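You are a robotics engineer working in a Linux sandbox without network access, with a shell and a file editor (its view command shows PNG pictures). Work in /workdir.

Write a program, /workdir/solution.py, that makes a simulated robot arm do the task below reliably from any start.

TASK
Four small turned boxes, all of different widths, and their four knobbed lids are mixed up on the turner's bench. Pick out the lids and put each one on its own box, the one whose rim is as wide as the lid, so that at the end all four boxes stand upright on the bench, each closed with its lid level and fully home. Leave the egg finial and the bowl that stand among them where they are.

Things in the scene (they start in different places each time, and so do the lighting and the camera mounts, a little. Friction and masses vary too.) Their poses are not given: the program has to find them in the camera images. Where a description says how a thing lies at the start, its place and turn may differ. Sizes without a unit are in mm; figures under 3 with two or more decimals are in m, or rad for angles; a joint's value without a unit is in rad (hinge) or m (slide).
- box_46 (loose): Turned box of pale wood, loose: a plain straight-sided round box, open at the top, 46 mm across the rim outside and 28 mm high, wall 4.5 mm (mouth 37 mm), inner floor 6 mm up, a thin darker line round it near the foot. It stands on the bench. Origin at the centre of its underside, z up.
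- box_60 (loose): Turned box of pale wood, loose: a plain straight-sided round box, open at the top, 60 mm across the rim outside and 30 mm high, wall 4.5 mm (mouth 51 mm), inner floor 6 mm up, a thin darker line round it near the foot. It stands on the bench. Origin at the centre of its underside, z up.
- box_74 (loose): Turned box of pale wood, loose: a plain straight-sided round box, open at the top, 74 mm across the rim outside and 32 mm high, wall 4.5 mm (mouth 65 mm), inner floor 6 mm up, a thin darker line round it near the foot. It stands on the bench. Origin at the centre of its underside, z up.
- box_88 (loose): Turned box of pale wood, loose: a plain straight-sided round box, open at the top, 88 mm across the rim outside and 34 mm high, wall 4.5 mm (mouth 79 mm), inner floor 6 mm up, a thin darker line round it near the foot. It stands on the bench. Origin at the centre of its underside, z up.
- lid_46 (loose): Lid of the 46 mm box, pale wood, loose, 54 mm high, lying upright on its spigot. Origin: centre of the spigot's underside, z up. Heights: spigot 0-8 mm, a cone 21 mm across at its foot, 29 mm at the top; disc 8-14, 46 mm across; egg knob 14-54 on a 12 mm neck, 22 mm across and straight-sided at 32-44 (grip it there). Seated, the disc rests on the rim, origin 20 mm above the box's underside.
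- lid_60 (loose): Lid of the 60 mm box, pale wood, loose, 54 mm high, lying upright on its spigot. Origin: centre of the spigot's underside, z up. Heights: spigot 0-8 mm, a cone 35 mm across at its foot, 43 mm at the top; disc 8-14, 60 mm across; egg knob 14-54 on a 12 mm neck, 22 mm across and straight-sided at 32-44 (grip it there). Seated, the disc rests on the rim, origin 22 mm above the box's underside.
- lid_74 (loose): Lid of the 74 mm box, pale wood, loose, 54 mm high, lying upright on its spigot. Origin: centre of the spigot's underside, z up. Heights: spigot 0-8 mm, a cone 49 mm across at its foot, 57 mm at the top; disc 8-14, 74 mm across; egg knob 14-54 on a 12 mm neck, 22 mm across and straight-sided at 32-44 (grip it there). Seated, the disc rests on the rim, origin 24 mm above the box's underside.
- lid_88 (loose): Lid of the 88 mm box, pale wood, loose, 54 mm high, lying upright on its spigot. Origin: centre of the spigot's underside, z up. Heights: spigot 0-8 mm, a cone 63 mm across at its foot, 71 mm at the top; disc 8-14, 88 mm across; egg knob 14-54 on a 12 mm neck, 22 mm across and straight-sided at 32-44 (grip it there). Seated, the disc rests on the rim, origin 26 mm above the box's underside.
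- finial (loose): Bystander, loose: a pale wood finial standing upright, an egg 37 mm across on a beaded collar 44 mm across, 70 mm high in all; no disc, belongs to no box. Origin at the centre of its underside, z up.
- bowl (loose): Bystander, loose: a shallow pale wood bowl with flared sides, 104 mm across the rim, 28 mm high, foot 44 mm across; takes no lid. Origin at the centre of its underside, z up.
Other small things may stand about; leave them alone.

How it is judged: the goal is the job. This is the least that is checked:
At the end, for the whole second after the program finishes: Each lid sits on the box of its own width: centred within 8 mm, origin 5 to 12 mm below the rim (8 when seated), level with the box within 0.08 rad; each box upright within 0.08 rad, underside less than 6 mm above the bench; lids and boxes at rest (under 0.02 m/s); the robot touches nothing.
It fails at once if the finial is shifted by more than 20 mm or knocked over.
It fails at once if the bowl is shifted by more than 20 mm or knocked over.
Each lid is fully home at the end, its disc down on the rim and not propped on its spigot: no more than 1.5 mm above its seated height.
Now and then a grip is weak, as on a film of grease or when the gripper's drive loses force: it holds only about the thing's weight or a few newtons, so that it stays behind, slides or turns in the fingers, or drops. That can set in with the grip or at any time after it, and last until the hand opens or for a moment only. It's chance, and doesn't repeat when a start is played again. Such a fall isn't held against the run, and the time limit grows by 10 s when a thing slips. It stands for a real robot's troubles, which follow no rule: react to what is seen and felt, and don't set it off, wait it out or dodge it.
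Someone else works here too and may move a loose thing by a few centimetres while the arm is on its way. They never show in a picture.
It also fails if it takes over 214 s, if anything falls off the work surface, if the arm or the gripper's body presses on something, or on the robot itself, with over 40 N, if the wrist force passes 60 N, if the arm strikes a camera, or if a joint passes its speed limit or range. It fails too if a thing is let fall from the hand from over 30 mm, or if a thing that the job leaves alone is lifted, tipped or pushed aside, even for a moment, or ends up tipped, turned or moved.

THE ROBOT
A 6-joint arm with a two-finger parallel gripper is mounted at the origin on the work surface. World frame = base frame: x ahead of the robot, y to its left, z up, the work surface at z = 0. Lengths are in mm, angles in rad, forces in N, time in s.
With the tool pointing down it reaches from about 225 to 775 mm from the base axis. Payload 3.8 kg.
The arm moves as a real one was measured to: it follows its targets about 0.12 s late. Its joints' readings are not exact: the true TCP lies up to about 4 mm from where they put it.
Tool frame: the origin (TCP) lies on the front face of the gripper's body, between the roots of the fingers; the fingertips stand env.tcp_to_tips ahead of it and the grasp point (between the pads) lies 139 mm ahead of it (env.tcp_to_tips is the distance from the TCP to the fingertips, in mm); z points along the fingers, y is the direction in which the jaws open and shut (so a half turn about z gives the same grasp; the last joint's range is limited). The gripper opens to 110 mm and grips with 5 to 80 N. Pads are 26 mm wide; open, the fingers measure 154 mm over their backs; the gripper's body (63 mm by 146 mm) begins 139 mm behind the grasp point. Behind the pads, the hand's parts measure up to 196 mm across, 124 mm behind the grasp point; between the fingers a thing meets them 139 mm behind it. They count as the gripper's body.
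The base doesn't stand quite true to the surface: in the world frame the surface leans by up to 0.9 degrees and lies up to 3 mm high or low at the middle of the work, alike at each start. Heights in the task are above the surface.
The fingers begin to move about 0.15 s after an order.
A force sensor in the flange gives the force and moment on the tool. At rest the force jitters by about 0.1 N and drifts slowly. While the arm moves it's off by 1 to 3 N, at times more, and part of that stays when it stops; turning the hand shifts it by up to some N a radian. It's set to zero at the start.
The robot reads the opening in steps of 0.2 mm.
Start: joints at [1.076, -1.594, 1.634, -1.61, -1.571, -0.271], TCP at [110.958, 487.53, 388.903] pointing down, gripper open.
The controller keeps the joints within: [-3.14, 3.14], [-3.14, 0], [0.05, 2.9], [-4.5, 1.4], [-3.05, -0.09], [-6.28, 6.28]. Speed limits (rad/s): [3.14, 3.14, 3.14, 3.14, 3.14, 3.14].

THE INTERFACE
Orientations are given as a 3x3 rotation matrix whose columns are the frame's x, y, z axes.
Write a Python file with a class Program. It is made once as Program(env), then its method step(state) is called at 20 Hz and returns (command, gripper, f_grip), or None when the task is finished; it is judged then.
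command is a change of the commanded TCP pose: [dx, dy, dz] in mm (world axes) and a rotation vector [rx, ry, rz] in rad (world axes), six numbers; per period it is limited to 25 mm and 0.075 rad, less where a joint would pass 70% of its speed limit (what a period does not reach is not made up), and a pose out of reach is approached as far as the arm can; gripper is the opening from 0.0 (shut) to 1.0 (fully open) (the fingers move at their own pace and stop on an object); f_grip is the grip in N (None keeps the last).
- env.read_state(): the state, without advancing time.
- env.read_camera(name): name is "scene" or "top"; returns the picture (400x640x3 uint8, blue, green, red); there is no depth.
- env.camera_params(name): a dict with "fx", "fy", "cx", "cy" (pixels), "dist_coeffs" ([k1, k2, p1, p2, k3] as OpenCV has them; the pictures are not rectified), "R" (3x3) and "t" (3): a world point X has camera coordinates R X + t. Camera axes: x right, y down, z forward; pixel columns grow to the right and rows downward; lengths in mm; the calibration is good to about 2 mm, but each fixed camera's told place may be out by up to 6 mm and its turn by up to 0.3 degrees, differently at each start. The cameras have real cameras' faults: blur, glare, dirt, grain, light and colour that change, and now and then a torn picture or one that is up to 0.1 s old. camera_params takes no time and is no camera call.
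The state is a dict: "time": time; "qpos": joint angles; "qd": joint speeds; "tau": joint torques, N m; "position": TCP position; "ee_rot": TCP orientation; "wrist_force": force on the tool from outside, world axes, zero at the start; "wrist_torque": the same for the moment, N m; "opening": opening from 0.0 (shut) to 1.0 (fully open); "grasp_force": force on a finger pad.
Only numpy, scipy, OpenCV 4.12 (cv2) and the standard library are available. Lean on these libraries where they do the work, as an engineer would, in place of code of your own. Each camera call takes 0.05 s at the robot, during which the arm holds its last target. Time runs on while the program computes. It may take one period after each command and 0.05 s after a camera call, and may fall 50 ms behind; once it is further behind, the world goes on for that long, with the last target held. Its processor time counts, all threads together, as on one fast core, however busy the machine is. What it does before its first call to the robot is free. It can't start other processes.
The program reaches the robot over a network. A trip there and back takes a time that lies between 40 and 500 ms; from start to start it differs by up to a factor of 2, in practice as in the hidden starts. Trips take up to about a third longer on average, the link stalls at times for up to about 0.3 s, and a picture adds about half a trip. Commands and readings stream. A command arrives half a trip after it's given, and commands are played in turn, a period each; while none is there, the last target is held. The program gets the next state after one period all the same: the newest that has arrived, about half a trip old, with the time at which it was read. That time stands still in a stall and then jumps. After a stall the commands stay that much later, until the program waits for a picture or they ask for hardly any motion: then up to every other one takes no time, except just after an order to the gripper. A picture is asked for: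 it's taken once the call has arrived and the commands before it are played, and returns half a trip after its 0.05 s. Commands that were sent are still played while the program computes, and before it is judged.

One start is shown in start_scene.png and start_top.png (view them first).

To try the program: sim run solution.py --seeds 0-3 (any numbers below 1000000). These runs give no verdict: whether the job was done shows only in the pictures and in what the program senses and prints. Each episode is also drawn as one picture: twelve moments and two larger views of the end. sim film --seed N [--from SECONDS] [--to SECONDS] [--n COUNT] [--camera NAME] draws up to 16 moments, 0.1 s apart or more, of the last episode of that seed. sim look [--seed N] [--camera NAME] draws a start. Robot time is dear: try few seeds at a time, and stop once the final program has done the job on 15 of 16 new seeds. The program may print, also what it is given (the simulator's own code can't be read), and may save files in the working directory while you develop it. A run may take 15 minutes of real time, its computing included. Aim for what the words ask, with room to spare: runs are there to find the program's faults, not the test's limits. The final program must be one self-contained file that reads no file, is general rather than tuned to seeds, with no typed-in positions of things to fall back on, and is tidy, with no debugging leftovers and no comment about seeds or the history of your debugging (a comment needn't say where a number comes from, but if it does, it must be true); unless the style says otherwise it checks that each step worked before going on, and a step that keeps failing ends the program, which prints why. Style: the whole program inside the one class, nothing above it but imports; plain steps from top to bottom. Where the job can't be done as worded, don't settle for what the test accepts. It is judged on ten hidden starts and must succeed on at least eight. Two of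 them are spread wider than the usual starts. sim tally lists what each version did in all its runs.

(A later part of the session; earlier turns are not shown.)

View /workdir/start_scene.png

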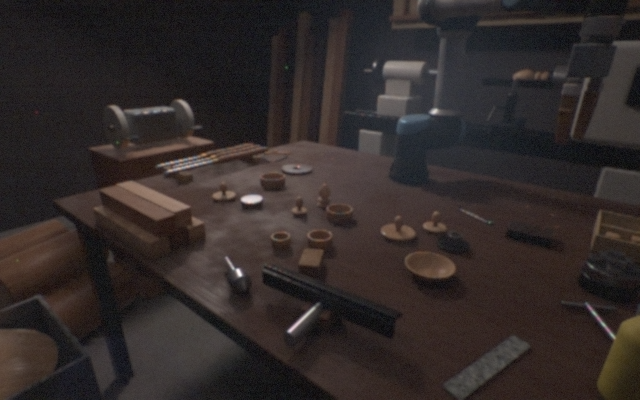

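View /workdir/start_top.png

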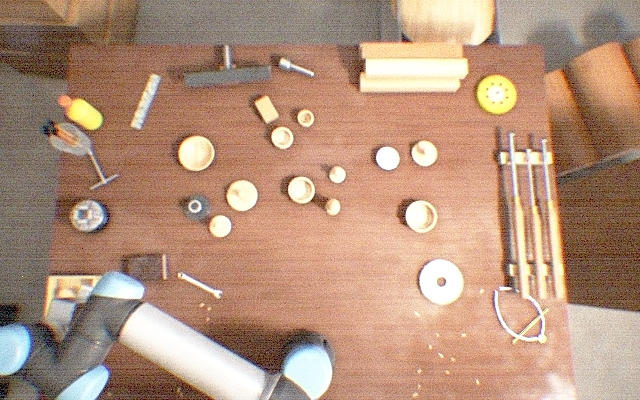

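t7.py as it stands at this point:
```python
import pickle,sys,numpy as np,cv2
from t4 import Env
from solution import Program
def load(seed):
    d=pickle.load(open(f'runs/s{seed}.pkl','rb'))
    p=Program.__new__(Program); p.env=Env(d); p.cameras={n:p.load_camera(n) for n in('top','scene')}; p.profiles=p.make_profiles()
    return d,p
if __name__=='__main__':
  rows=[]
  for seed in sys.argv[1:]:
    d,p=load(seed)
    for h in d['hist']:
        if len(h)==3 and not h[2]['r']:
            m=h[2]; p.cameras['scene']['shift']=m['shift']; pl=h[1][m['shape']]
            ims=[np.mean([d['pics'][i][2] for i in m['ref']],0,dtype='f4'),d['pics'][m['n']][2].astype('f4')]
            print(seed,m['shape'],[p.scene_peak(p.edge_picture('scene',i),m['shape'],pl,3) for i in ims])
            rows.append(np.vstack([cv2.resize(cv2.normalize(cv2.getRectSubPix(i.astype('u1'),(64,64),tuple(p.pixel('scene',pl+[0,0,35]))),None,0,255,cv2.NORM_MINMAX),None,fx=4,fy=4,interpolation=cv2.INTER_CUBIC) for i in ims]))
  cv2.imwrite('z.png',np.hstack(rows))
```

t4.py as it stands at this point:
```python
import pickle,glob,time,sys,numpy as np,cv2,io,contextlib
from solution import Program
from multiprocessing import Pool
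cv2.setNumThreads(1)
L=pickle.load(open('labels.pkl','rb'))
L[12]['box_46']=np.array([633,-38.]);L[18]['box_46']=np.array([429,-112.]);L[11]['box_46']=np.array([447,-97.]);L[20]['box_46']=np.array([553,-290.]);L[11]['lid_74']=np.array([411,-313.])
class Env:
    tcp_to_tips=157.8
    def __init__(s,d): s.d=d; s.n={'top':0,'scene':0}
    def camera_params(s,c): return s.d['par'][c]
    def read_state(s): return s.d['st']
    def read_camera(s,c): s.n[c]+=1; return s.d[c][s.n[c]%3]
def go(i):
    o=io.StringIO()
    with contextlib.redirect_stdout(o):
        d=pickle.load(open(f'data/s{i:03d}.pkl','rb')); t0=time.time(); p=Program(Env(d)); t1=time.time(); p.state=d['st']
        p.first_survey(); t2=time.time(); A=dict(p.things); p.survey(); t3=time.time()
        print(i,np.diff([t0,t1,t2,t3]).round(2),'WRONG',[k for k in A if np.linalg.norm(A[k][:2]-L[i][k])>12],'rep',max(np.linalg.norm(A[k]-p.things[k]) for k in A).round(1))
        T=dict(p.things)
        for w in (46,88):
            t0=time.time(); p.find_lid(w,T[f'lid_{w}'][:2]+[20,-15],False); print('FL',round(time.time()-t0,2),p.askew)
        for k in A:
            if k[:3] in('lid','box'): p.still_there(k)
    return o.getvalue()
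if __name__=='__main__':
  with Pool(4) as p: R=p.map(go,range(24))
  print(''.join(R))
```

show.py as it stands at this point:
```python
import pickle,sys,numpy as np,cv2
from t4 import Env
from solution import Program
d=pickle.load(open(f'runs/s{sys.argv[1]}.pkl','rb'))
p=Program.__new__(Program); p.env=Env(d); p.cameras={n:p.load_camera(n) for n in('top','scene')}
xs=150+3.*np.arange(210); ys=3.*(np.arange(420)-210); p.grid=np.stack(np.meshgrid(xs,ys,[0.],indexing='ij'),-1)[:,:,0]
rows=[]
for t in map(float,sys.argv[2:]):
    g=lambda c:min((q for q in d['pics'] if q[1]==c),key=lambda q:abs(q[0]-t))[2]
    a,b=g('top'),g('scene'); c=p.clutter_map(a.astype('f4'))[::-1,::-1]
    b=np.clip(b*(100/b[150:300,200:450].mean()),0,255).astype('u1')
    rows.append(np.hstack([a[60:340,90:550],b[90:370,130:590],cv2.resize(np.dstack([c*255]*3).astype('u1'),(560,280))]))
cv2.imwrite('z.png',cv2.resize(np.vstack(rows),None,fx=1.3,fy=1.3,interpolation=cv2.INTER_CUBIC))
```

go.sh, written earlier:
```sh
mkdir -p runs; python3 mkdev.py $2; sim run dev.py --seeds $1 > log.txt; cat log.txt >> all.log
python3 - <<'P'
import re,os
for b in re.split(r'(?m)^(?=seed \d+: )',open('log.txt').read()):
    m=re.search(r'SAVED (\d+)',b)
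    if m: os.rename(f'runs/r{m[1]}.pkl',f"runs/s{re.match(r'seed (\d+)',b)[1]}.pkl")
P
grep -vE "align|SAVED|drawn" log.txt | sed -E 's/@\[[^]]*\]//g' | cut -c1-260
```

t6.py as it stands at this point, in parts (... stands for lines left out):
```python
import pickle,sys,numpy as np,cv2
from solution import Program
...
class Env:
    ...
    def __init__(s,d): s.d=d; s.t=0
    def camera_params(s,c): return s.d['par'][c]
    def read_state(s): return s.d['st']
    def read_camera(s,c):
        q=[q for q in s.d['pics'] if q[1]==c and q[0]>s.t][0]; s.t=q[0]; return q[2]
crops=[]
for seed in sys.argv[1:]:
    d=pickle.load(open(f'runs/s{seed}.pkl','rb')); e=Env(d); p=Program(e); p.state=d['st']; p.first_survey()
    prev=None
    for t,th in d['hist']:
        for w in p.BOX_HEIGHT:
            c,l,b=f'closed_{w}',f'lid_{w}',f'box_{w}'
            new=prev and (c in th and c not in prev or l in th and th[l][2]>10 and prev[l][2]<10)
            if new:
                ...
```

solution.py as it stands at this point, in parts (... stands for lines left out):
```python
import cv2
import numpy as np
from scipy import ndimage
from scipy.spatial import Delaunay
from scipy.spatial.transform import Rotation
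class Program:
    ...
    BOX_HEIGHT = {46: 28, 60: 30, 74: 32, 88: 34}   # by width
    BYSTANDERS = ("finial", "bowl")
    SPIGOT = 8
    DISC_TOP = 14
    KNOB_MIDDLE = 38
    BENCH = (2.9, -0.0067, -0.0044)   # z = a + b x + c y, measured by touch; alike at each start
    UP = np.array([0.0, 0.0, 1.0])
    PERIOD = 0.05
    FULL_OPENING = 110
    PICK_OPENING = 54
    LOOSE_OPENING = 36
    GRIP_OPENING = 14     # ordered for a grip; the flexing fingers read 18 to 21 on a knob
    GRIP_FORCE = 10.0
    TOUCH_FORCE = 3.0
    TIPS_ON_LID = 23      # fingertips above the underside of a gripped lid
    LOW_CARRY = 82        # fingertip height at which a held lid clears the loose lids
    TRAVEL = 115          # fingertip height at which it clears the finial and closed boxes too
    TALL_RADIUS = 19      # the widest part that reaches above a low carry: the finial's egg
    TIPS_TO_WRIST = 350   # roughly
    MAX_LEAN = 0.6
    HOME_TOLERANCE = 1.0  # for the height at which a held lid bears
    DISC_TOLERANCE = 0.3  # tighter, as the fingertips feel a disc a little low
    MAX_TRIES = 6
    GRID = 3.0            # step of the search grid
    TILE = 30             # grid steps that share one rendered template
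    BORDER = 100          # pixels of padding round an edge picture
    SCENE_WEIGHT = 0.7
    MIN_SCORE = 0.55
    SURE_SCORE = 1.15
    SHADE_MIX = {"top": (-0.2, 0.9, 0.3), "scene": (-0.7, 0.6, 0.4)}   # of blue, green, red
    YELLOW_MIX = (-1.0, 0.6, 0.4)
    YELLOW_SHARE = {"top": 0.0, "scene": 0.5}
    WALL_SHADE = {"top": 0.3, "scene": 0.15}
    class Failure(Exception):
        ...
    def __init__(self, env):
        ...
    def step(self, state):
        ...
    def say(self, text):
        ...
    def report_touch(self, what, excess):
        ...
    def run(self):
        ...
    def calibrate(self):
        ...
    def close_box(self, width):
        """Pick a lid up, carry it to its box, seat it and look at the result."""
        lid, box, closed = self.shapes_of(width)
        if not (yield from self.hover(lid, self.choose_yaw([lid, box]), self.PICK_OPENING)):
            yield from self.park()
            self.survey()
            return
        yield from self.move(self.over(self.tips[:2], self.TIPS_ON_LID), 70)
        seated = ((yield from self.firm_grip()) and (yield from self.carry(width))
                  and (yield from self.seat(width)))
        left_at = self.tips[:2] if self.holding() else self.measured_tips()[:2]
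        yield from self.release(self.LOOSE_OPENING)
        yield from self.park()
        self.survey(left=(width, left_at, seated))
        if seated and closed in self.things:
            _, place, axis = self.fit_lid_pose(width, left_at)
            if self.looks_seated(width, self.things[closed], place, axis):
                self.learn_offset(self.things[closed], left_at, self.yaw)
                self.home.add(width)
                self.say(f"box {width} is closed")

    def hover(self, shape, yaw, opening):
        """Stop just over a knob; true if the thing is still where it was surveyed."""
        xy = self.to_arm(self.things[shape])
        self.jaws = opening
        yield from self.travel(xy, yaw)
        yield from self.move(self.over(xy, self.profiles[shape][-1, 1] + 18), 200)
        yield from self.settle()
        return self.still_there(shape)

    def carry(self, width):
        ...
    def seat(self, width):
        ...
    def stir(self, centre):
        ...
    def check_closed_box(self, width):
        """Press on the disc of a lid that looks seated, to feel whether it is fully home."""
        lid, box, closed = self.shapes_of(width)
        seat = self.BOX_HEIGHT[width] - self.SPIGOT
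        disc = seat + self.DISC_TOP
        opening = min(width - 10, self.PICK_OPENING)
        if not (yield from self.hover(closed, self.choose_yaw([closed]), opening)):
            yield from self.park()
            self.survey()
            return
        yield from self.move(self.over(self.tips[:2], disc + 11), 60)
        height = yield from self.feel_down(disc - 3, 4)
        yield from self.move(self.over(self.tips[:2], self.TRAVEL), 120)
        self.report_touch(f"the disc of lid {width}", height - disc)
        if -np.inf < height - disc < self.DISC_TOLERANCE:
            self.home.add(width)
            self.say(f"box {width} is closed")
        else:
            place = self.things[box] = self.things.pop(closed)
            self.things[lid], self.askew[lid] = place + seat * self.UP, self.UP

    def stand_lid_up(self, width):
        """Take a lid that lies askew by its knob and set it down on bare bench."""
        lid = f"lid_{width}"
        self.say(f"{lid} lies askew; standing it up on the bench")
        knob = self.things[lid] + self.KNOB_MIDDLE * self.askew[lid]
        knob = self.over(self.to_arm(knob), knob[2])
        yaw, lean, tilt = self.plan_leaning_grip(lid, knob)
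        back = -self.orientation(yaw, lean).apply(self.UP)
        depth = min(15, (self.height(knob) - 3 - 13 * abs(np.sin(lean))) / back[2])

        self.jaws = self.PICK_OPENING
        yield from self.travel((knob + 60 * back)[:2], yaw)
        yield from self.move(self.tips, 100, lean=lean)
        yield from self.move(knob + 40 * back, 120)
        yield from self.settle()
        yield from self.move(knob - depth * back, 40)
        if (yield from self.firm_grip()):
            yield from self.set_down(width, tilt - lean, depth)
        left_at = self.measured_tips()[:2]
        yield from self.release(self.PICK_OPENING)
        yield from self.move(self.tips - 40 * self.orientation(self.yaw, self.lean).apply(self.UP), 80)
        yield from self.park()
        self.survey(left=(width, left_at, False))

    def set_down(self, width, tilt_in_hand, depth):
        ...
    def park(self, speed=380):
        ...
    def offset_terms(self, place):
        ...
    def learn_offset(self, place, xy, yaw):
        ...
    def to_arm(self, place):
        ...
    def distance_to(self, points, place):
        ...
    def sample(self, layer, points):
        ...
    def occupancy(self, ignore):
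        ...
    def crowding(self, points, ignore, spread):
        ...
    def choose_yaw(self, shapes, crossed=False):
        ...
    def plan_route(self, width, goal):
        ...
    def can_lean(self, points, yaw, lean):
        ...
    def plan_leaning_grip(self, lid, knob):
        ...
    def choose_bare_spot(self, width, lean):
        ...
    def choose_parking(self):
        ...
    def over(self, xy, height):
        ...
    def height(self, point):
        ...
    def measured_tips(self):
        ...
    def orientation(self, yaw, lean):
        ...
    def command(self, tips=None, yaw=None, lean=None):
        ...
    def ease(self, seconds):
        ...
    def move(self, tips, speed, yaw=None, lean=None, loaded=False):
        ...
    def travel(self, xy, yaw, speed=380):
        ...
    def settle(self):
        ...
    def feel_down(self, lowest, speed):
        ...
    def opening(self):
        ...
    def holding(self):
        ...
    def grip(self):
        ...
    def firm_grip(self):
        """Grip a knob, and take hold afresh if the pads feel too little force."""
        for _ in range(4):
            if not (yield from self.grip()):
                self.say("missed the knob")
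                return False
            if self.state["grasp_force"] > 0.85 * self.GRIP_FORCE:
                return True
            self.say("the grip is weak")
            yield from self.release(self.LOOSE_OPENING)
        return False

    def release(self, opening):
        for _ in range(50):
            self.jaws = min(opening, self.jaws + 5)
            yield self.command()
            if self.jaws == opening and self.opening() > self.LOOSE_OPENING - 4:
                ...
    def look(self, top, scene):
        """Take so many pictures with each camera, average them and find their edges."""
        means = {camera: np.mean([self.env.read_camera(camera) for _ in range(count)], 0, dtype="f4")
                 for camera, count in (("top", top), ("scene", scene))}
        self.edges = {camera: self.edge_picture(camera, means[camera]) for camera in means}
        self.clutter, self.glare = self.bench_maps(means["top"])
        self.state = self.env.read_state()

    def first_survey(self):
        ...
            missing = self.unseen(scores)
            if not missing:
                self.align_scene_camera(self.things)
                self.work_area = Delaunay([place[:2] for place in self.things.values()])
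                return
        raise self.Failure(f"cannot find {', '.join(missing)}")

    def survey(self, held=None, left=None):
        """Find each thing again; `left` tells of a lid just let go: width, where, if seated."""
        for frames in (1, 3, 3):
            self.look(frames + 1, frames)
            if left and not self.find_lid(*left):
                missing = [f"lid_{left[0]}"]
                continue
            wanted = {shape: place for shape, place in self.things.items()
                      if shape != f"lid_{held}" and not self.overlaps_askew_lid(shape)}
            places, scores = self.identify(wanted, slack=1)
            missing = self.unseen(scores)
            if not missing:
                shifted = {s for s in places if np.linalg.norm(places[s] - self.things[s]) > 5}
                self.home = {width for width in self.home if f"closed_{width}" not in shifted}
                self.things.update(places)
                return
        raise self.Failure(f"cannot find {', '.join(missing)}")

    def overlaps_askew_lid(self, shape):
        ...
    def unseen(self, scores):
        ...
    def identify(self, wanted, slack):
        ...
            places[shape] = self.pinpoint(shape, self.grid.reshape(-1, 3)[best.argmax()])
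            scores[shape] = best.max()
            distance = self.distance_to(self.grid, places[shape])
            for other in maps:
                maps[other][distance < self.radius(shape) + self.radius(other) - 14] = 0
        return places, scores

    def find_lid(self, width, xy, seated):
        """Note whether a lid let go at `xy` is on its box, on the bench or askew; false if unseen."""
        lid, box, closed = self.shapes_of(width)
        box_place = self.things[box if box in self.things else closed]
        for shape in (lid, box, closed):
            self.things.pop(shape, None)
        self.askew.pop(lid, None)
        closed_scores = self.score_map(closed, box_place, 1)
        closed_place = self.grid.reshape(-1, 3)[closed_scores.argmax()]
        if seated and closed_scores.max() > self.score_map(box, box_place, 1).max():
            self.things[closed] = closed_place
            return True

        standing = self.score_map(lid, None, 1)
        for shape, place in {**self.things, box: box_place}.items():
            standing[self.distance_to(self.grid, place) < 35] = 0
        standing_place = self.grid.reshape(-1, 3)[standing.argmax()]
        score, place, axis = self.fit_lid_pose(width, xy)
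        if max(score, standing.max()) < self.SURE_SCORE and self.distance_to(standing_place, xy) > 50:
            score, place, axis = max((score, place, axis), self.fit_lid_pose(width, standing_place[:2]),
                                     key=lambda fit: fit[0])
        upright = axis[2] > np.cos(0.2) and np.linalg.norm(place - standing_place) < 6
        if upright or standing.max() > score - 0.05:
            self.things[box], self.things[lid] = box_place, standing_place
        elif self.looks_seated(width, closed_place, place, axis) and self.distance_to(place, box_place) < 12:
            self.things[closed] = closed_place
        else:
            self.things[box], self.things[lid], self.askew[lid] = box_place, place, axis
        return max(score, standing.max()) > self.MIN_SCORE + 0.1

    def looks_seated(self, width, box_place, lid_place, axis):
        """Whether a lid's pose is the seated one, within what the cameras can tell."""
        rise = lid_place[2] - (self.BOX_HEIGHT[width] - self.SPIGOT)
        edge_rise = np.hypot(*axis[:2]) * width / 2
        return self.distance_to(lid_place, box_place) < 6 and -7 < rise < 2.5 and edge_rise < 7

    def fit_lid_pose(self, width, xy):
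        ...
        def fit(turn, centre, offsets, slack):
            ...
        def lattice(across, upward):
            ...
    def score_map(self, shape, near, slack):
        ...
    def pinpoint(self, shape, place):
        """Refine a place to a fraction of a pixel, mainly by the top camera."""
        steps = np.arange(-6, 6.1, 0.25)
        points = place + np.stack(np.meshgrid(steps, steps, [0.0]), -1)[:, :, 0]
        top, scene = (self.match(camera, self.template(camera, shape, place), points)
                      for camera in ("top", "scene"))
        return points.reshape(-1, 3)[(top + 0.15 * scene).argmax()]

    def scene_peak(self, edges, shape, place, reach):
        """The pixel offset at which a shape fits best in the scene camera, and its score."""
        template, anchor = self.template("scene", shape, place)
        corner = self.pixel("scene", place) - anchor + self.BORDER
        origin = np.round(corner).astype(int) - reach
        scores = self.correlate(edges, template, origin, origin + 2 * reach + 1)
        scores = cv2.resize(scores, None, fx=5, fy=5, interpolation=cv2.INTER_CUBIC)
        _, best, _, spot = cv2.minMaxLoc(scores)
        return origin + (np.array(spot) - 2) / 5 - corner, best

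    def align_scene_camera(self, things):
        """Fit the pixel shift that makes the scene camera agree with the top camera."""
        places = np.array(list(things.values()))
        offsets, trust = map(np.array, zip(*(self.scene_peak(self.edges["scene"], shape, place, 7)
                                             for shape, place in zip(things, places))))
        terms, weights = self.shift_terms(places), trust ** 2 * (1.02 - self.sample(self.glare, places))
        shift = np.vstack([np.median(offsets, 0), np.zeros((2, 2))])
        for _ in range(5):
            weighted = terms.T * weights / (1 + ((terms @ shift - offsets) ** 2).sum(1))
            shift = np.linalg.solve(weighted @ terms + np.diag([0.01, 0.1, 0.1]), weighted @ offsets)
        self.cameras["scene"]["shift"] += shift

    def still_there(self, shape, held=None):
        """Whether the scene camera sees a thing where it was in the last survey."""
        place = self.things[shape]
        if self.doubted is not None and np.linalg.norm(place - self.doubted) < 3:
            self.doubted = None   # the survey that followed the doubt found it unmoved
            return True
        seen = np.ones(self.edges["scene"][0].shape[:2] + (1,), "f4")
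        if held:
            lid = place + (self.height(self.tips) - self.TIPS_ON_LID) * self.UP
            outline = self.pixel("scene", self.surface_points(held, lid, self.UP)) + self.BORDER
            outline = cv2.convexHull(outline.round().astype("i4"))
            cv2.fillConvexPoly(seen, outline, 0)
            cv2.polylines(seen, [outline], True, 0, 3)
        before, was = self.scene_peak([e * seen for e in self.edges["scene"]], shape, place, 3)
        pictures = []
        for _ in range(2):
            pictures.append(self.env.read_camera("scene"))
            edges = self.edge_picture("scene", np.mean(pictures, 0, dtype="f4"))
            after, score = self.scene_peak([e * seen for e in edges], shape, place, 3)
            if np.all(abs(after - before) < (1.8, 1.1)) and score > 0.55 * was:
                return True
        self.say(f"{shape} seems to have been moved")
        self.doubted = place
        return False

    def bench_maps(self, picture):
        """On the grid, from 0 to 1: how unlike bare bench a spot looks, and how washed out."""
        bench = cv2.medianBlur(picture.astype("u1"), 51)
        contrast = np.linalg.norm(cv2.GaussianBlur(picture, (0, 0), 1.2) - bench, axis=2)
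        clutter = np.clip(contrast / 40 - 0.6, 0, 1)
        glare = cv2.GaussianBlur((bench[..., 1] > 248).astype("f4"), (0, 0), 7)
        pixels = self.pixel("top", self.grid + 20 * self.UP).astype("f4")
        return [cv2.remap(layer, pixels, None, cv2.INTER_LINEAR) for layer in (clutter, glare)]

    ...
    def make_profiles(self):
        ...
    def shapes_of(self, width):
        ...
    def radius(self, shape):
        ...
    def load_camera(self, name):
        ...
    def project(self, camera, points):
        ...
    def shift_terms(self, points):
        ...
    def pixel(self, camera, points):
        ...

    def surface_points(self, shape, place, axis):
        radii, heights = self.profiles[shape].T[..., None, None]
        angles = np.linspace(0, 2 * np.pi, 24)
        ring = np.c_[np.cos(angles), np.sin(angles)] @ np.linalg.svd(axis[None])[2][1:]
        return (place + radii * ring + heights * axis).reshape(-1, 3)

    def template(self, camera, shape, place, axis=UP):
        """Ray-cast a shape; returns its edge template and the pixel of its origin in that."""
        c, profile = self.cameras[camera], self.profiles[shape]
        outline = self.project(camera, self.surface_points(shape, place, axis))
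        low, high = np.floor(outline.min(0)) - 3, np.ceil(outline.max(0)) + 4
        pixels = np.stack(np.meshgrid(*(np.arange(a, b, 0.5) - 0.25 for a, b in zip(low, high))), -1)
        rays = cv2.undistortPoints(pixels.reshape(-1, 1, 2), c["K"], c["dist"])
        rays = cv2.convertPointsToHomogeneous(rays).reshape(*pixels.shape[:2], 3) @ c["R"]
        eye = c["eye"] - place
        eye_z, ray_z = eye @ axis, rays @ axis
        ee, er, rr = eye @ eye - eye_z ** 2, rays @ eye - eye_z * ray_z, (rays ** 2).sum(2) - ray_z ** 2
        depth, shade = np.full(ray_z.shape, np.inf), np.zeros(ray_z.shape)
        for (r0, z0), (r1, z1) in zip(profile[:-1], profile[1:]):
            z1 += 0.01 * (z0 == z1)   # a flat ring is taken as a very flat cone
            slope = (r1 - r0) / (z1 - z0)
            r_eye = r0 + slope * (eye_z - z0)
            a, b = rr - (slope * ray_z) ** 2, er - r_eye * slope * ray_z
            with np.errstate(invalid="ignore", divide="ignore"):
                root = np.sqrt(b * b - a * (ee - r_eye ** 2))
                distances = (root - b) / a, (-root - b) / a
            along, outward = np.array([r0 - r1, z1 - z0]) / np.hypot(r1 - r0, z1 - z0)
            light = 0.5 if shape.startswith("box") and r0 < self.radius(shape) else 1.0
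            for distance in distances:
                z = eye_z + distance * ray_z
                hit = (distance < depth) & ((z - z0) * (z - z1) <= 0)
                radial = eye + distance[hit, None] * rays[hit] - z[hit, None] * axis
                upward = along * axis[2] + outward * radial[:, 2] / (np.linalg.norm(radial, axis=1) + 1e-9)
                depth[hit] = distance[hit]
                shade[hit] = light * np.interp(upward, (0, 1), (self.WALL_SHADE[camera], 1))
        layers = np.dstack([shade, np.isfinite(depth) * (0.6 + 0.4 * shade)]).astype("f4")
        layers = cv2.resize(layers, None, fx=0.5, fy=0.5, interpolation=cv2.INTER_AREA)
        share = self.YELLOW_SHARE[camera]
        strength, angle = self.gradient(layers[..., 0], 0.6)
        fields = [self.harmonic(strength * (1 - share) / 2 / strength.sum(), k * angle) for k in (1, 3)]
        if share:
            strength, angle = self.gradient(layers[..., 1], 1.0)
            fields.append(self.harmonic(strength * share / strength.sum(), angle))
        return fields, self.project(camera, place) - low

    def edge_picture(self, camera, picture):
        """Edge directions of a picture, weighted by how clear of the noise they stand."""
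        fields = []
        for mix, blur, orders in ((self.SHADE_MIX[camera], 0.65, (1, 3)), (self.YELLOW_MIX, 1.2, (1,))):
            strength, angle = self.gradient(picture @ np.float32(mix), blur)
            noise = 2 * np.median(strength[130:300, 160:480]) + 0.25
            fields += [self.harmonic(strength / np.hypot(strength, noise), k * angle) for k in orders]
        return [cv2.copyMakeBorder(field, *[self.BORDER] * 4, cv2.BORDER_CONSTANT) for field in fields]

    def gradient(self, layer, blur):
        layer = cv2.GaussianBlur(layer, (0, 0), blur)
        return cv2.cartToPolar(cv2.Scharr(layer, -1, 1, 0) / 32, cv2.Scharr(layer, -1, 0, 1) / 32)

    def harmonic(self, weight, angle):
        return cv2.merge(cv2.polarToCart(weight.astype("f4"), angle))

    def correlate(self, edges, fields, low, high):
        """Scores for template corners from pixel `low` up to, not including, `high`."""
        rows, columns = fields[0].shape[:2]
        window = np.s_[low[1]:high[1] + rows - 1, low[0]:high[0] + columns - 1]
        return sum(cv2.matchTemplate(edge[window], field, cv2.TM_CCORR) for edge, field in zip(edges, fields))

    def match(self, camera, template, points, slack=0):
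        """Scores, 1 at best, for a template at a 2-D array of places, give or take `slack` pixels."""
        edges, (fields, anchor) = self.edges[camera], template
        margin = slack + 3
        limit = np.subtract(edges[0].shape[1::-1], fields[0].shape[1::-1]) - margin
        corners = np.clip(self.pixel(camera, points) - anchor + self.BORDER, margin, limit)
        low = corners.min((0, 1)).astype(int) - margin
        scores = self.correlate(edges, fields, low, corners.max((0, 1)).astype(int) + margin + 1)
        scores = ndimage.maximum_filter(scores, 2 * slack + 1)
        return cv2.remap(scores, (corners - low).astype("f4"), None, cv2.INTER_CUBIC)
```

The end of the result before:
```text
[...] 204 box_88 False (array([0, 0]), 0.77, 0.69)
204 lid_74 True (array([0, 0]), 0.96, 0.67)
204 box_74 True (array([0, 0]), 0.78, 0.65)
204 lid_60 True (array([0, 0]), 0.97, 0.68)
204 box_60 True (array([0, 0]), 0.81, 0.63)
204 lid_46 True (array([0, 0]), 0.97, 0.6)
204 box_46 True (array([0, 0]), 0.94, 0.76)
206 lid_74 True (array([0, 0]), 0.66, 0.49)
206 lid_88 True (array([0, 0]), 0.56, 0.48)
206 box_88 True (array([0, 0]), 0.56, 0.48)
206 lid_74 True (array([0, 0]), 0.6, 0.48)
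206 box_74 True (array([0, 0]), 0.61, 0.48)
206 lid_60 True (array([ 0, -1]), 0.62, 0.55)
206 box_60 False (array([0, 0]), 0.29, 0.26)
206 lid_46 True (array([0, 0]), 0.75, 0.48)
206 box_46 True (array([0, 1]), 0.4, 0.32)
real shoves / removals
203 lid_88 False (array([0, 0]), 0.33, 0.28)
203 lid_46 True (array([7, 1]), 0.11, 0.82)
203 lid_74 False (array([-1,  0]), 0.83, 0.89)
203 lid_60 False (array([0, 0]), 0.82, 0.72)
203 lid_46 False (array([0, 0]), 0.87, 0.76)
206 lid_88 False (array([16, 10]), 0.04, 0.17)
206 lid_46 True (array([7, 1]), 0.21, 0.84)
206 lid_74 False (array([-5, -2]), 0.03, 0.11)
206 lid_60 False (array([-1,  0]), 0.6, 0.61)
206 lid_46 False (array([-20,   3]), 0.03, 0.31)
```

```bash
cd /workdir; python3 - <<'E'
s=open('solution.py').read()
old=s[s.index("    def still_there("):s.index("    def bench_maps(")]
s=s.replace(old,'''    def still_there(self, shape, held=None):
        """Whether the scene camera shows a thing's edges where they were in the last survey."""
        place = self.things[shape]
        if self.doubted is not None and np.linalg.norm(place - self.doubted) < 3:
            self.doubted = None   # the survey that followed the doubt found it unmoved
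            return True
        seen = self.silhouette(shape, place)
        if held:
            seen &= 1 - self.silhouette(held, place + (self.height(self.tips) - self.TIPS_ON_LID) * self.UP)
        left, top, columns, rows = cv2.boundingRect(seen)
        before = [(field * seen[..., None])[top:top + rows, left:left + columns]
                  for field in self.edge_fields(self.scene_picture.mean(2), 0.9, (1, 2))]
        pictures = []
        for _ in range(2):
            pictures.append(self.env.read_camera("scene"))
            after = self.edge_fields(np.mean(pictures, (0, 3), dtype="f4"), 0.9, (1, 2))
            offset, score = self.best_offset(after, before, np.array([left, top]), 20)
            if np.all(abs(offset) < (1.8, 1.1)) and score > 0.25 * np.sum(np.square(before)):
                return True
        self.say(f"{shape} seems to have been moved")
        self.doubted = place
        return False

''')
old=s[s.index("    def scene_peak("):s.index("        terms, weights = self.shift_terms(places)")]
s=s.replace(old,'''    def align_scene_camera(self, things):
        """Fit the pixel shift that makes the scene camera agree with the top camera."""
        fits = []
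        for shape, place in things.items():
            fields, anchor = self.template("scene", shape, place)
            corner = self.pixel("scene", place) - anchor + self.BORDER
            fits.append(self.best_offset(self.edges["scene"], fields, corner, 7))
        offsets, trust = map(np.array, zip(*fits))
        places = np.array(list(things.values()))
''')
s=s.replace("    def match(self",'''    def best_offset(self, edges, fields, corner, reach):
        """How many pixels from `corner` a template fits best, and its score there."""
        origin = np.round(corner).astype(int) - reach
        scores = self.correlate(edges, fields, origin, origin + 2 * reach + 1)
        scores = cv2.resize(scores, None, fx=5, fy=5, interpolation=cv2.INTER_CUBIC)
        _, best, _, spot = cv2.minMaxLoc(scores)
        return origin + (np.array(spot) - 2) / 5 - corner, best

    def match(self''')
s=s.replace("    def template(self",'''    def silhouette(self, shape, place):
        """A mask, the size of the scene camera's edge picture, round an upright shape."""
        outline = self.pixel("scene", self.surface_points(shape, place, self.UP)) + self.BORDER
        mask = np.zeros(self.edges["scene"][0].shape[:2], "u1")
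        cv2.fillConvexPoly(mask, cv2.convexHull(outline.round().astype("i4")), 1)
        return cv2.dilate(mask, None)

    def template(self''')
old=s[s.index("    def edge_picture("):s.index("    def gradient(")]
s=s.replace(old,'''    def edge_picture(self, camera, picture):
        return (self.edge_fields(picture @ np.float32(self.SHADE_MIX[camera]), 0.65, (1, 3))
                + self.edge_fields(picture @ np.float32(self.YELLOW_MIX), 1.2, (1,)))

    def edge_fields(self, layer, blur, orders):
        """Harmonics of the edge directions, weighted by how clear of the noise the edges stand."""
        strength, angle = self.gradient(layer, blur)
        noise = 2 * np.median(strength[130:300, 160:480]) + 0.25
        return [cv2.copyMakeBorder(self.harmonic(strength / np.hypot(strength, noise), k * angle),
                                   *[self.BORDER] * 4, cv2.BORDER_CONSTANT) for k in orders]

''')
s=s.replace("""        self.clutter, self.glare = self.bench""","""        self.scene_picture = means["scene"]
        self.clutter, self.glare = self.bench""")
s=s.replace("self.distance_to(lid_place, box_place) < 6 and -7 < rise < 2.5 and edge_rise < 7","self.distance_to(lid_place, box_place) < 10 and abs(rise) < 10 and edge_rise < 8")
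s=s.replace("elif self.looks_seated(width, closed_place, place, axis) and self.distance_to(place, box_place) < 12:","elif self.looks_seated(width, box_place, place, axis):")
s=s.replace("""        left_at = self.tips[:2] if self.holding() else self.measured_tips()[:2]
""","""        left_at = self.tips[:2] if self.holding() else self.measured_tips()[:2]
        box_place = self.things[box]
""").replace("self.looks_seated(width, self.things[closed], place, axis)","self.looks_seated(width, box_place, place, axis)")
open('solution.py','w').write(s)
E
cat > t9.py <<'E'
import numpy as np,io,contextlib,cv2
from t7 import load
rng=np.random.default_rng(0)
for seed in(200,203,204,206):
    d,p=load(seed); p.state=d['st']; o=[]; miss=0;n=0
    bo=p.best_offset
    def f(*a):
        r=bo(*a); p.last=r[0]; return r
    p.best_offset=f
    for h in d['hist']:
        if len(h)==3:
            m=h[2]; p.cameras['scene']['shift']=m['shift']; p.things=h[1]; p.tips=m['tips']; p.doubted=None
            p.scene_picture=np.mean([d['pics'][i][2] for i in m['ref']],0,dtype='f4'); p.edges={'scene':p.edge_picture('scene',p.scene_picture)}
            im=d['pics'][m['n']][2]; p.env.read_camera=lambda c:im
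            with contextlib.redirect_stdout(io.StringIO()):
                o.append((p.still_there(m['shape'],m['held']),*p.last.round(1).tolist()))
                pl=h[1][m['shape']]
                for _ in range(8):
                    a=rng.uniform(0,6.28); u=p.pixel('scene',pl+rng.uniform(16,35)*np.array([np.cos(a),np.sin(a),0]))-p.pixel('scene',pl)
                    p.env.read_camera=lambda c:cv2.warpAffine(im,np.float32([[1,0,u[0]],[0,1,u[1]]]),(640,400)); p.doubted=None
                    miss+=p.still_there(m['shape'],m['held']); n+=1
    print(seed,o,'missed',miss,'of',n)
E
python3 t9.py; awk 'length>110{print FNR": "length}' solution.py; sed -i '/p.still_there(k)/d; /^        for k in A:$/d' t4.py; OMP_NUM_THREADS=1 python3 t4.py | grep -E "WRONG|FL" | grep -vE "WRONG \[\]|\{\}"; echo offline-done
```

```text
200 [(True, -0.2, 0.2), (True, 0.2, -0.2), (True, 0.2, 0.4), (True, 0.2, 0.0), (True, 0.2, 0.2), (True, 0.0, 0.0), (True, 0.6, 0.2), (True, 0.0, -0.4), (True, -0.2, 0.2), (True, -0.2, 0.2), (True, 0.2, -0.2)] missed 0 of 88
203 [(True, -0.2, -0.2), (True, 0.2, 0.0), (True, -0.2, 0.4), (True, -0.4, 0.2), (True, -0.2, -0.2), (True, 0.0, 0.2), (True, 0.0, 0.2), (True, -0.2, -0.2), (True, 0.0, -0.2), (True, -0.2, -0.4), (True, 0.0, 0.0)] missed 0 of 88
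204 [(True, 0.2, 0.0), (True, -0.2, 0.0), (True, 0.0, 0.4), (True, 0.0, 0.0), (True, 0.2, 0.2), (True, 0.0, 0.0), (True, 0.2, 0.4), (True, 0.2, 0.0), (True, -0.2, 0.0)] missed 0 of 72
206 [(True, 0.2, 0.0), (True, 0.4, 0.4), (True, -0.2, 0.0), (True, -0.2, 0.2), (True, -0.2, -0.2), (True, 0.0, -0.8), (True, 0.2, 0.2), (True, 0.0, -0.4), (True, -0.2, 0.6)] missed 0 of 72
offline-done
```

```bash
cd /workdir; cat > m4.py <<'E'
    def calibrate(s):
        yield from super().calibrate()
        print('still there:', (yield from s.hover('lid_46',s.yaw,54)))
        raise s.Failure('test over')
E
bash go.sh 2,103 m4.py; md5sum solution.py; sim run solution.py --seeds 300-307 | tee f3.log | grep -vE "is closed|drawn"
```

```text
seed 2: ran (29.74 s, 9.19 s of it while the program computed)
  peaks (forces smoothed over 0.04 s; joint_speed as a share of its limit): {'wrist_N': 2.54, 'joint_speed': 0.4}; upsets: ['lid_46 was moved 19 mm at 26.4 s']
  printed:
      27.5 s  lid_46 seems to have been moved
    still there: False
    Stopped: test over
seed 103: ran (30.94 s, 9.44 s of it while the program computed)
  peaks (forces smoothed over 0.04 s; joint_speed as a share of its limit): {'wrist_N': 2.51, 'joint_speed': 0.4}; upsets: ['lid_46 was moved 18 mm at 27.2 s']
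  printed:
      28.5 s  lid_46 seems to have been moved
    still there: False
    Stopped: test over
2 run
2b04f62cffaa54615c768b2e094310f9  solution.py
seed 300: ran (111.29 s, 14.69 s of it while the program computed)
  peaks (forces smoothed over 0.04 s; joint_speed as a share of its limit): {'wrist_N': 17.06, 'joint_speed': 0.42}; upsets: ['lid_46 was moved 15 mm at 17.3 s']
  printed:
      43.6 s  lid 88: +0.1 mm from seated
      64.6 s  lid 74: +0.1 mm from seated
      83.9 s  lid 60: -0.1 mm from seated
     103.8 s  lid 46: -0.5 mm from seated
     108.5 s  all four boxes are closed
seed 301: ran (105.13 s, 15.24 s of it while the program computed)
  peaks (forces smoothed over 0.04 s; joint_speed as a share of its limit): {'wrist_N': 17.93, 'joint_speed': 0.4}; upsets: ['lid_46 was moved 23 mm at 13.4 s']
  printed:
      39.5 s  lid 88: -0.2 mm from seated
      58.9 s  lid 74: -0.3 mm from seated
      79.4 s  lid 60: +0.4 mm from seated
      97.7 s  lid 46: -0.1 mm from seated
     102.4 s  all four boxes are closed
seed 302: ran (110.83 s, 15.11 s of it while the program computed)
  peaks (forces smoothed over 0.04 s; joint_speed as a share of its limit): {'wrist_N': 18.73, 'joint_speed': 0.42}; upsets: ['lid_46 was moved 35 mm at 14.5 s']
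  printed:
      42.0 s  lid 88: -0.1 mm from seated
      53.9 s  the grip is weak
      65.4 s  lid 74: -0.7 mm from seated
      83.7 s  lid 60: -0.1 mm from seated
     103.5 s  lid 46: -0.2 mm from seated
     108.1 s  all four boxes are closed
seed 303: ran (129.56 s, 15.7 s of it while the program computed)
  peaks (forces smoothed over 0.04 s; joint_speed as a share of its limit): {'wrist_N': 15.14, 'joint_speed': 0.4}
  printed:
      46.4 s  lid 88: -0.0 mm from seated
      67.2 s  lid 74: -0.3 mm from seated
      88.7 s  lid 60: -0.0 mm from seated
     111.3 s  lid 46: nothing felt
     127.8 s  the disc of lid 46: -1.2 mm from seated
     127.8 s  all four boxes are closed
seed 304: ran (104.54 s, 14.92 s of it while the program computed)
  peaks (forces smoothed over 0.04 s; joint_speed as a share of its limit): {'wrist_N': 16.9, 'joint_speed': 0.47}
  printed:
      39.9 s  lid 88: -0.3 mm from seated
      60.7 s  lid 74: -0.0 mm from seated
      78.4 s  lid 60: -0.4 mm from seated
      96.9 s  lid 46: -0.3 mm from seated
     101.9 s  all four boxes are closed
seed 305: ran (106.27 s, 14.9 s of it while the program computed)
  peaks (forces smoothed over 0.04 s; joint_speed as a share of its limit): {'wrist_N': 17.09, 'joint_speed': 0.53}; upsets: ['lid_46 was moved 32 mm at 25.2 s']
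  printed:
      41.3 s  lid 88: +0.0 mm from seated
      60.2 s  lid 74: -0.2 mm from seated
      79.3 s  lid 60: -0.2 mm from seated
      98.4 s  lid 46: -0.5 mm from seated
     103.6 s  all four boxes are closed
seed 306: ran (209.51 s, 22.59 s of it while the program computed)
  peaks (forces smoothed over 0.04 s; joint_speed as a share of its limit): {'wrist_N': 21.08, 'joint_speed': 0.42}; upsets: ['lid_46 was moved 31 mm at 14.9 s']
  printed:
      40.2 s  lid 88: nothing felt
      45.1 s  lid_88 lies askew; standing it up on the bench
      77.9 s  lid 88: +5.2 mm from seated
      90.2 s  lid_88 lies askew; standing it up on the bench
     123.7 s  lid 88: -0.3 mm from seated
     138.9 s  the disc of lid 88: -0.6 mm from seated
     152.0 s  lid 74: -0.2 mm from seated
     172.1 s  lid 60: -0.3 mm from seated
     192.9 s  lid 46: +0.0 mm from seated
     207.8 s  the disc of lid 46: -1.4 mm from seated
     207.8 s  all four boxes are closed
seed 307: ran (120.8 s, 15.19 s of it while the program computed)
  peaks (forces smoothed over 0.04 s; joint_speed as a share of its limit): {'wrist_N': 16.51, 'joint_speed': 0.42}
  printed:
      43.6 s  lid 88: -0.4 mm from seated
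      66.5 s  lid 74: -0.2 mm from seated
      90.7 s  lid 60: -0.3 mm from seated
     112.2 s  lid 46: -0.2 mm from seated
     118.0 s  all four boxes are closed
8 run
```

```bash
cd /workdir; cat > m5.py <<'E'
    def looks_seated(s,w,b,l,a):
        r=super().looks_seated(w,b,l,a); print('   LS',w,b.round(1),(l-b-[0,0,s.BOX_HEIGHT[w]-8]).round(1),a.round(2),r); return r
    def identify(s,*a,**k):
        p,c=super().identify(*a,**k); print('   ID',' '.join(f'{q}:{c[q]:.2f}({p[q][0]:.0f},{p[q][1]:.0f})' for q in p if '88' in q or '46' in q)); return p,c
    def learn_offset(s,pl,xy,y):
        print('   OFF',(xy-pl[:2]).round(1),(xy-s.to_arm(pl)).round(1),round(y,2)); super().learn_offset(pl,xy,y)
    def close_box(s,w):
        if w<88: raise s.Failure('test over')
        yield from super().close_box(w)
E
bash go.sh 306 m5.py; python3 show.py 306 8 36 44 ; sim film --seed 306 --from 35 --to 43 --n 4
```

View /workdir/pics/film_67_306.png

```text
seed 306: ran (56.55 s, 11.52 s of it while the program computed)
  peaks (forces smoothed over 0.04 s; joint_speed as a share of its limit): {'wrist_N': 12.6, 'joint_speed': 0.43}; upsets: ['lid_46 was moved 31 mm at 15.6 s']
  printed:
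       ID lid_88:1.33(577,-208) lid_46:1.25(431,-380)
       ID lid_88:1.33(577,-208) box_46:1.29(587,47) lid_46:1.25(431,-380) box_88:1.18(640,-313)
       ID lid_88:1.31(578,-205) box_46:1.28(587,47) lid_46:1.26(403,-391) box_88:1.15(640,-313)
       OFF [-0.5 -3. ] [-0.5 -3. ] 2.39
       OFF [-0.5 -3. ] [-1.7 -1.9] 3.96
      39.8 s  lid 88: -0.2 mm from seated
       ID box_46:1.28(587,47) lid_46:1.26(404,-391) closed_88:1.21(641,-313)
       LS 88 [ 640.2 -313.     0. ] [  3.5  -6.  -12.9] [0.   0.43 0.9 ] False
      54.9 s  the disc of lid 88: -0.2 mm from seated
      54.9 s  box 88 is closed
    Stopped: test over
1 run
picture: /workdir/pics/part_2_306.png
Traceback (most recent call last):
  File "/workdir/show.py", line 10, in <module>
    a,b=g('top'),g('scene'); c=p.clutter_map(a.astype('f4'))[::-1,::-1]
                               ^^^^^^^^^^^^^
AttributeError: 'Program' object has no attribute 'clutter_map'
```

```text
The path /workdir/pics/film_67_306.png does not exist. Please provide a valid path.
```

```bash
cd /workdir; sed -i "s/p.clutter_map(a.astype('f4'))/p.bench_maps(a.astype('f4'))[0]/" show.py; python3 - <<'E'
import numpy as np,cv2
from t7 import load
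d,p=load(306); rows=[]
for t in(3,44):
  r=[]
  for c in('top','scene'):
    im=min((q for q in d['pics'] if q[1]==c),key=lambda q:abs(q[0]-t))[2]
    r.append(cv2.resize(cv2.normalize(cv2.getRectSubPix(im,(110,80),tuple(p.pixel(c,np.array([630,-290,30.])))),None,0,255,cv2.NORM_MINMAX),None,fx=6,fy=6,interpolation=cv2.INTER_CUBIC))
  rows.append(np.hstack(r))
cv2.imwrite('z.png',np.vstack(rows))
E
```

View /workdir/z.png

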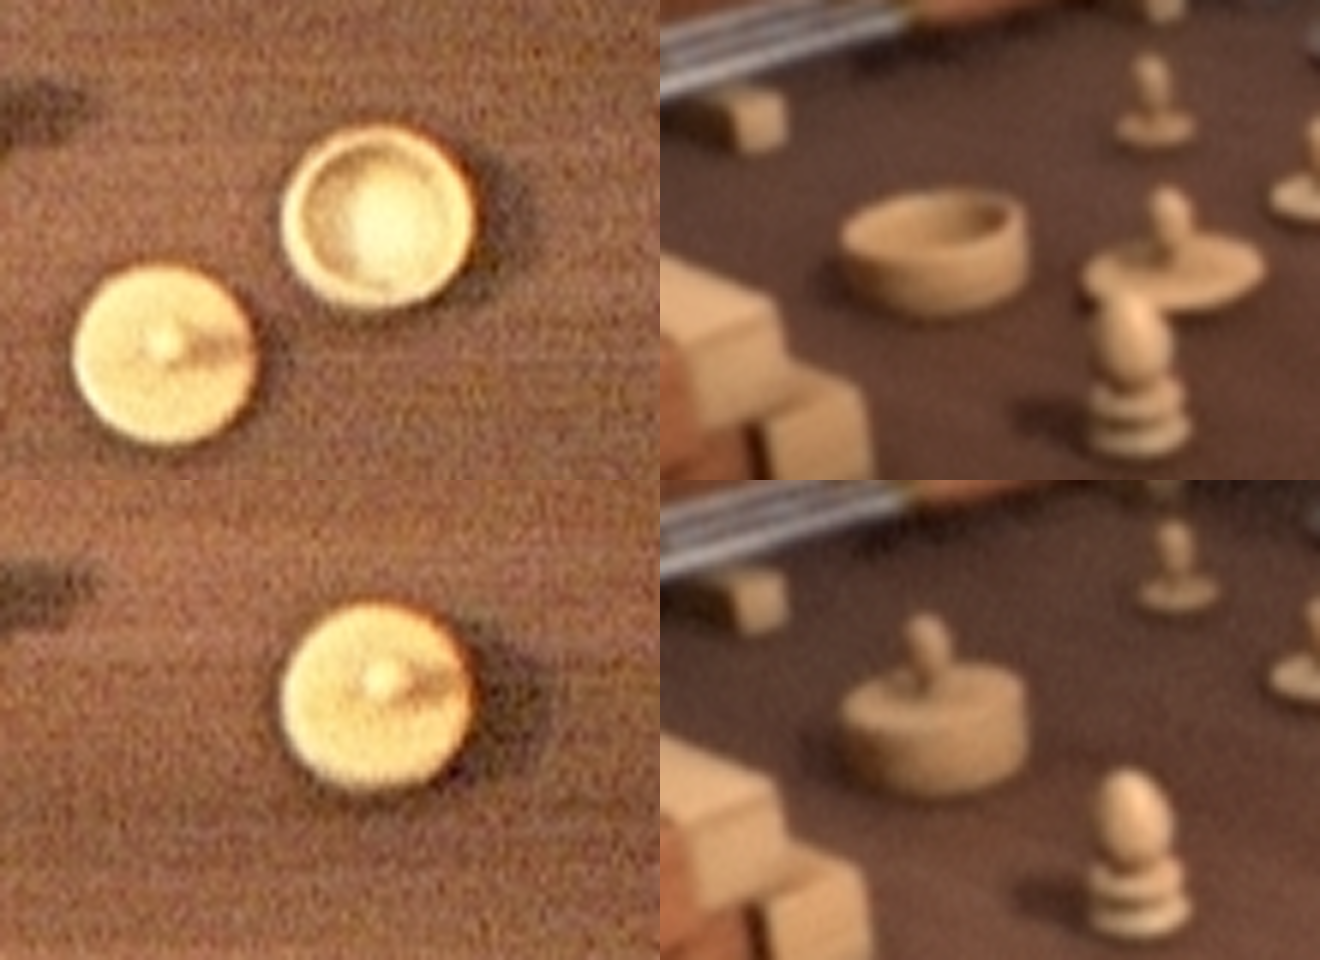

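```bash
cd /workdir; python3 - <<'E'
s=open('solution.py').read()
old=s[s.index("        box_place = self.things[box]\n"):s.index("    def hover(")]
s=s.replace(old,'''        yield from self.release(self.LOOSE_OPENING)
        yield from self.park()
        self.survey(left=(width, left_at))
        if seated and closed in self.things:
            self.learn_offset(self.things[closed], left_at, self.yaw)
            self.home.add(width)
            self.say(f"box {width} is closed")

''')
s=s.replace("self.survey(left=(width, left_at, False))","self.survey(left=(width, left_at))").replace("`left` tells of a lid just let go: width, where, if seated.","`left` is the width and the spot of a lid that has just been let go.").replace("def find_lid(self, width, xy, seated):","def find_lid(self, width, xy):")
old=s[s.index("        closed_scores = self.score_map(closed"):s.index("        score, place, axis = self.fit_lid_pose(width, xy)")]
s=s.replace(old,'''        standing = self.score_map(lid, None, 1)
        for place in [box_place, *self.things.values()]:
            standing[self.distance_to(self.grid, place) < 35] = 0
        standing_place = self.grid.reshape(-1, 3)[standing.argmax()]
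        places, scores = self.identify({closed: box_place}, slack=1)
        closed_place = places[closed]
        if (scores[closed] > max(standing.max(), self.score_map(box, box_place, 1).max())
                and self.distance_to(closed_place, box_place) < 6):
            self.things[closed] = closed_place
            return True

''')
open('solution.py','w').write(s)
E
cat > t6.py <<'E'
import pickle,sys,numpy as np,cv2
from solution import Program
cv2.setNumThreads(1)
class Env:
    tcp_to_tips=157.8
    def __init__(s,d): s.d=d; s.t=0
    def camera_params(s,c): return s.d['par'][c]
    def read_state(s): return s.d['st']
    def read_camera(s,c):
        q=[q for q in s.d['pics'] if q[1]==c and q[0]>s.t][0]; s.t=q[0]; return q[2]
for seed in sys.argv[1:]:
    d=pickle.load(open(f'runs/s{seed}.pkl','rb')); e=Env(d); p=Program(e); p.state=d['st']; p.first_survey()
    prev=None
    for t,th in [h for h in d['hist'] if len(h)==2]:
        for w in p.BOX_HEIGHT:
            l,b,c=p.shapes_of(w)
            if prev and (c in th and c not in prev or l in th and l in prev and np.linalg.norm(th[l]-prev[l])>40):
                e.t=max(q[0] for q in d['pics'] if q[1]=='top' and q[0]<=t)-1.2; p.look(2,1)
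                p.things=dict(prev); p.askew={}; at=th.get(c,th.get(l)); pl,sc=p.identify({c:prev[b]},1)
                p.find_lid(w,at[:2])
                was='closed' if c in th else 'standing' if at[2]==0 else 'askew'; now='closed' if c in p.things else 'askew' if p.askew else 'standing'
                print(was,'->',now,seed,round(t),w,f'off {p.distance_to(pl[c],prev[b]):.1f} closed {sc[c]:.2f} box {p.score_map(b,prev[b],1).max():.2f}')
        prev=th
E
for s in "24 25 7 200" "27 28 26 203" "29 30 306 204" "4 11 1 206"; do OMP_NUM_THREADS=1 python3 t6.py $s & done | sort; wait
```

```text
askew -> askew 26 105 74 off 14.8 closed 1.04 box 0.67
askew -> askew 7 49 46 off 0.2 closed 0.92 box 1.16
askew -> closed 26 50 46 off 5.8 closed 1.15 box 1.05
askew -> closed 7 87 46 off 2.2 closed 1.07 box 0.91
closed -> closed 1 137 60 off 0.5 closed 1.30 box 0.89
closed -> closed 1 157 46 off 0.6 closed 1.23 box 1.00
closed -> closed 1 66 88 off 1.7 closed 1.26 box 0.82
closed -> closed 1 93 74 off 0.8 closed 1.39 box 1.00
closed -> closed 11 108 46 off 1.0 closed 1.04 box 0.98
closed -> closed 11 47 88 off 2.4 closed 1.19 box 0.93
closed -> closed 11 62 74 off 1.3 closed 1.06 box 0.85
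closed -> closed 11 91 60 off 0.6 closed 1.22 box 0.91
closed -> closed 200 135 46 off 1.1 closed 1.04 box 0.87
closed -> closed 200 46 88 off 0.8 closed 1.31 box 0.89
closed -> closed 200 63 74 off 0.5 closed 1.12 box 0.87
closed -> closed 200 95 60 off 0.6 closed 1.15 box 0.93
closed -> closed 203 109 60 off 1.7 closed 1.04 box 0.87
closed -> closed 203 135 46 off 0.5 closed 0.89 box 0.81
closed -> closed 203 43 88 off 0.6 closed 0.99 box 0.60
closed -> closed 203 80 74 off 1.0 closed 1.14 box 0.70
closed -> closed 204 101 60 off 0.9 closed 1.32 box 1.01
closed -> closed 204 123 46 off 0.5 closed 1.16 box 0.87
closed -> closed 204 59 88 off 1.0 closed 1.29 box 0.79
closed -> closed 204 81 74 off 1.6 closed 1.34 box 0.91
closed -> closed 206 102 60 off 0.0 closed 1.15 box 0.83
closed -> closed 206 123 46 off 1.2 closed 0.88 box 0.70
closed -> closed 206 50 88 off 0.9 closed 1.16 box 0.72
closed -> closed 206 72 74 off 2.2 closed 0.93 box 0.70
closed -> closed 24 104 46 off 0.9 closed 1.19 box 0.96
closed -> closed 24 44 88 off 0.2 closed 1.41 box 0.91
closed -> closed 24 65 74 off 0.5 closed 1.27 box 0.97
closed -> closed 24 85 60 off 0.0 closed 1.35 box 0.90
closed -> closed 25 45 88 off 1.2 closed 1.28 box 0.83
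closed -> closed 25 63 74 off 0.8 closed 1.23 box 0.83
closed -> closed 25 82 60 off 1.0 closed 1.12 box 0.88
closed -> closed 25 98 46 off 0.4 closed 1.07 box 0.93
closed -> closed 26 141 74 off 1.1 closed 1.29 box 0.93
closed -> closed 26 158 60 off 3.8 closed 1.28 box 0.99
closed -> closed 26 196 46 off 1.0 closed 1.15 box 1.01
closed -> closed 26 73 88 off 8.0 closed 1.32 box 0.90
closed -> closed 27 116 46 off 1.8 closed 1.22 box 0.99
closed -> closed 27 50 88 off 1.9 closed 1.35 box 0.84
closed -> closed 27 70 74 off 1.0 closed 1.28 box 0.76
closed -> closed 27 93 60 off 1.0 closed 1.25 box 0.94
closed -> closed 28 101 46 off 2.2 closed 1.03 box 0.90
closed -> closed 28 46 88 off 2.4 closed 1.35 box 0.90
closed -> closed 28 64 74 off 0.7 closed 1.21 box 0.80
closed -> closed 28 82 60 off 0.2 closed 1.29 box 0.89
closed -> closed 29 100 46 off 0.5 closed 1.24 box 0.98
closed -> closed 29 42 88 off 0.4 closed 1.39 box 0.92
closed -> closed 29 61 74 off 0.9 closed 1.32 box 0.89
closed -> closed 29 83 60 off 1.8 closed 1.24 box 0.85
closed -> closed 30 114 46 off 0.9 closed 1.08 box 0.88
closed -> closed 30 51 88 off 0.8 closed 1.27 box 0.80
closed -> closed 30 71 74 off 0.8 closed 1.21 box 0.75
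closed -> closed 30 93 60 off 0.6 closed 1.32 box 0.86
closed -> closed 306 45 88 off 0.5 closed 1.21 box 0.89
closed -> closed 4 106 60 off 2.3 closed 1.21 box 0.78
closed -> closed 4 125 46 off 1.1 closed 1.16 box 0.93
closed -> closed 4 56 88 off 2.0 closed 1.24 box 0.75
closed -> closed 4 75 74 off 3.1 closed 1.27 box 0.82
standing -> standing 1 43 88 off 1.3 closed 0.88 box 1.00
standing -> standing 26 124 74 off 2.9 closed 0.95 box 1.04
standing -> standing 26 177 46 off 3.4 closed 0.74 box 0.87
standing -> standing 7 107 46 off 0.4 closed 0.93 box 1.14
standing -> standing 7 128 60 off 0.7 closed 0.97 box 1.14
standing -> standing 7 72 46 off 0.2 closed 0.94 box 1.17
```

```bash
cd /workdir; python3 - <<'E'
s=open('solution.py').read()
s=s.replace("self.over(self.tips[:2], disc + 11), 60)","self.over(self.tips[:2], disc + 16), 60)")
s=s.replace("""            place = self.things[box] = self.things.pop(closed)
            self.things[lid], self.askew[lid] = place + seat * self.UP, self.UP
""","""            yield from self.park()
            self.survey(left=(width, self.things[closed][:2]), may_be_seated=False)
""").replace("""        lid, box, closed = self.shapes_of(width)
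        seat = self.BOX_HEIGHT[width] - self.SPIGOT
        disc = seat + self.DISC_TOP
""","""        closed = f"closed_{width}"
        disc = self.BOX_HEIGHT[width] - self.SPIGOT + self.DISC_TOP
""")
s=s.replace("def survey(self, held=None, left=None):","def survey(self, held=None, left=None, may_be_seated=True):").replace("self.find_lid(*left)","self.find_lid(*left, may_be_seated)").replace("def find_lid(self, width, xy):","def find_lid(self, width, xy, may_be_seated):")
s=s.replace("""        if (scores[closed] > max(standing.max(), self.score_map(box, box_place, 1).max())
                and self.distance_to(closed_place, box_place) < 6):
""","""        covered = scores[closed] > max(standing.max(), self.score_map(box, box_place, 1).max())
        if may_be_seated and covered and self.distance_to(closed_place, box_place) < 6:
""").replace("elif self.looks_seated(","elif may_be_seated and self.looks_seated(")
open('solution.py','w').write(s)
E
cat > m6.py <<'E'
    def calibrate(s):
        yield from super().calibrate()
        w=46; lid,box,closed=s.shapes_of(w)
        while not (yield from s.hover(lid,s.yaw,54)):
            yield from s.park(); s.survey()
        yield from s.move(s.over(s.tips[:2],23),70); yield from s.firm_grip(); yield from s.move(s.over(s.tips[:2],115),120)
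        xy=s.to_arm(s.things[box])+[-11,-5]
        yield from s.move(s.over(xy,115),250); yield from s.move(s.over(xy,23+30),80); yield from s.release(80)
        yield from s.park(); s.survey(left=(w,xy))
        if closed not in s.things:
            print('seen askew; forcing the disc probe'); s.things[closed]=s.things.pop(box); s.things.pop(lid); s.askew={}
        for _ in range(6):
            if w in s.home: break
            yield from (s.stand_lid_up(w) if lid in s.askew else s.check_closed_box(w) if closed in s.things else s.close_box(w))
        raise s.Failure('test over')
E
bash go.sh 7,306 m6.py
```

```text
seed 7: ran (52.81 s, 10.53 s of it while the program computed)
  peaks (forces smoothed over 0.04 s; joint_speed as a share of its limit): {'wrist_N': 14.96, 'joint_speed': 0.4}
  printed:
      51.2 s  the disc of lid 46: -0.8 mm from seated
      51.2 s  box 46 is closed
    Stopped: test over
seed 306: ran (54.09 s, 10.4 s of it while the program computed)
  peaks (forces smoothed over 0.04 s; joint_speed as a share of its limit): {'wrist_N': 11.89, 'joint_speed': 0.51}; upsets: ['lid_46 was moved 31 mm at 15.2 s']
  printed:
      52.5 s  the disc of lid 46: -0.5 mm from seated
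      52.5 s  box 46 is closed
    Stopped: test over
2 run
```

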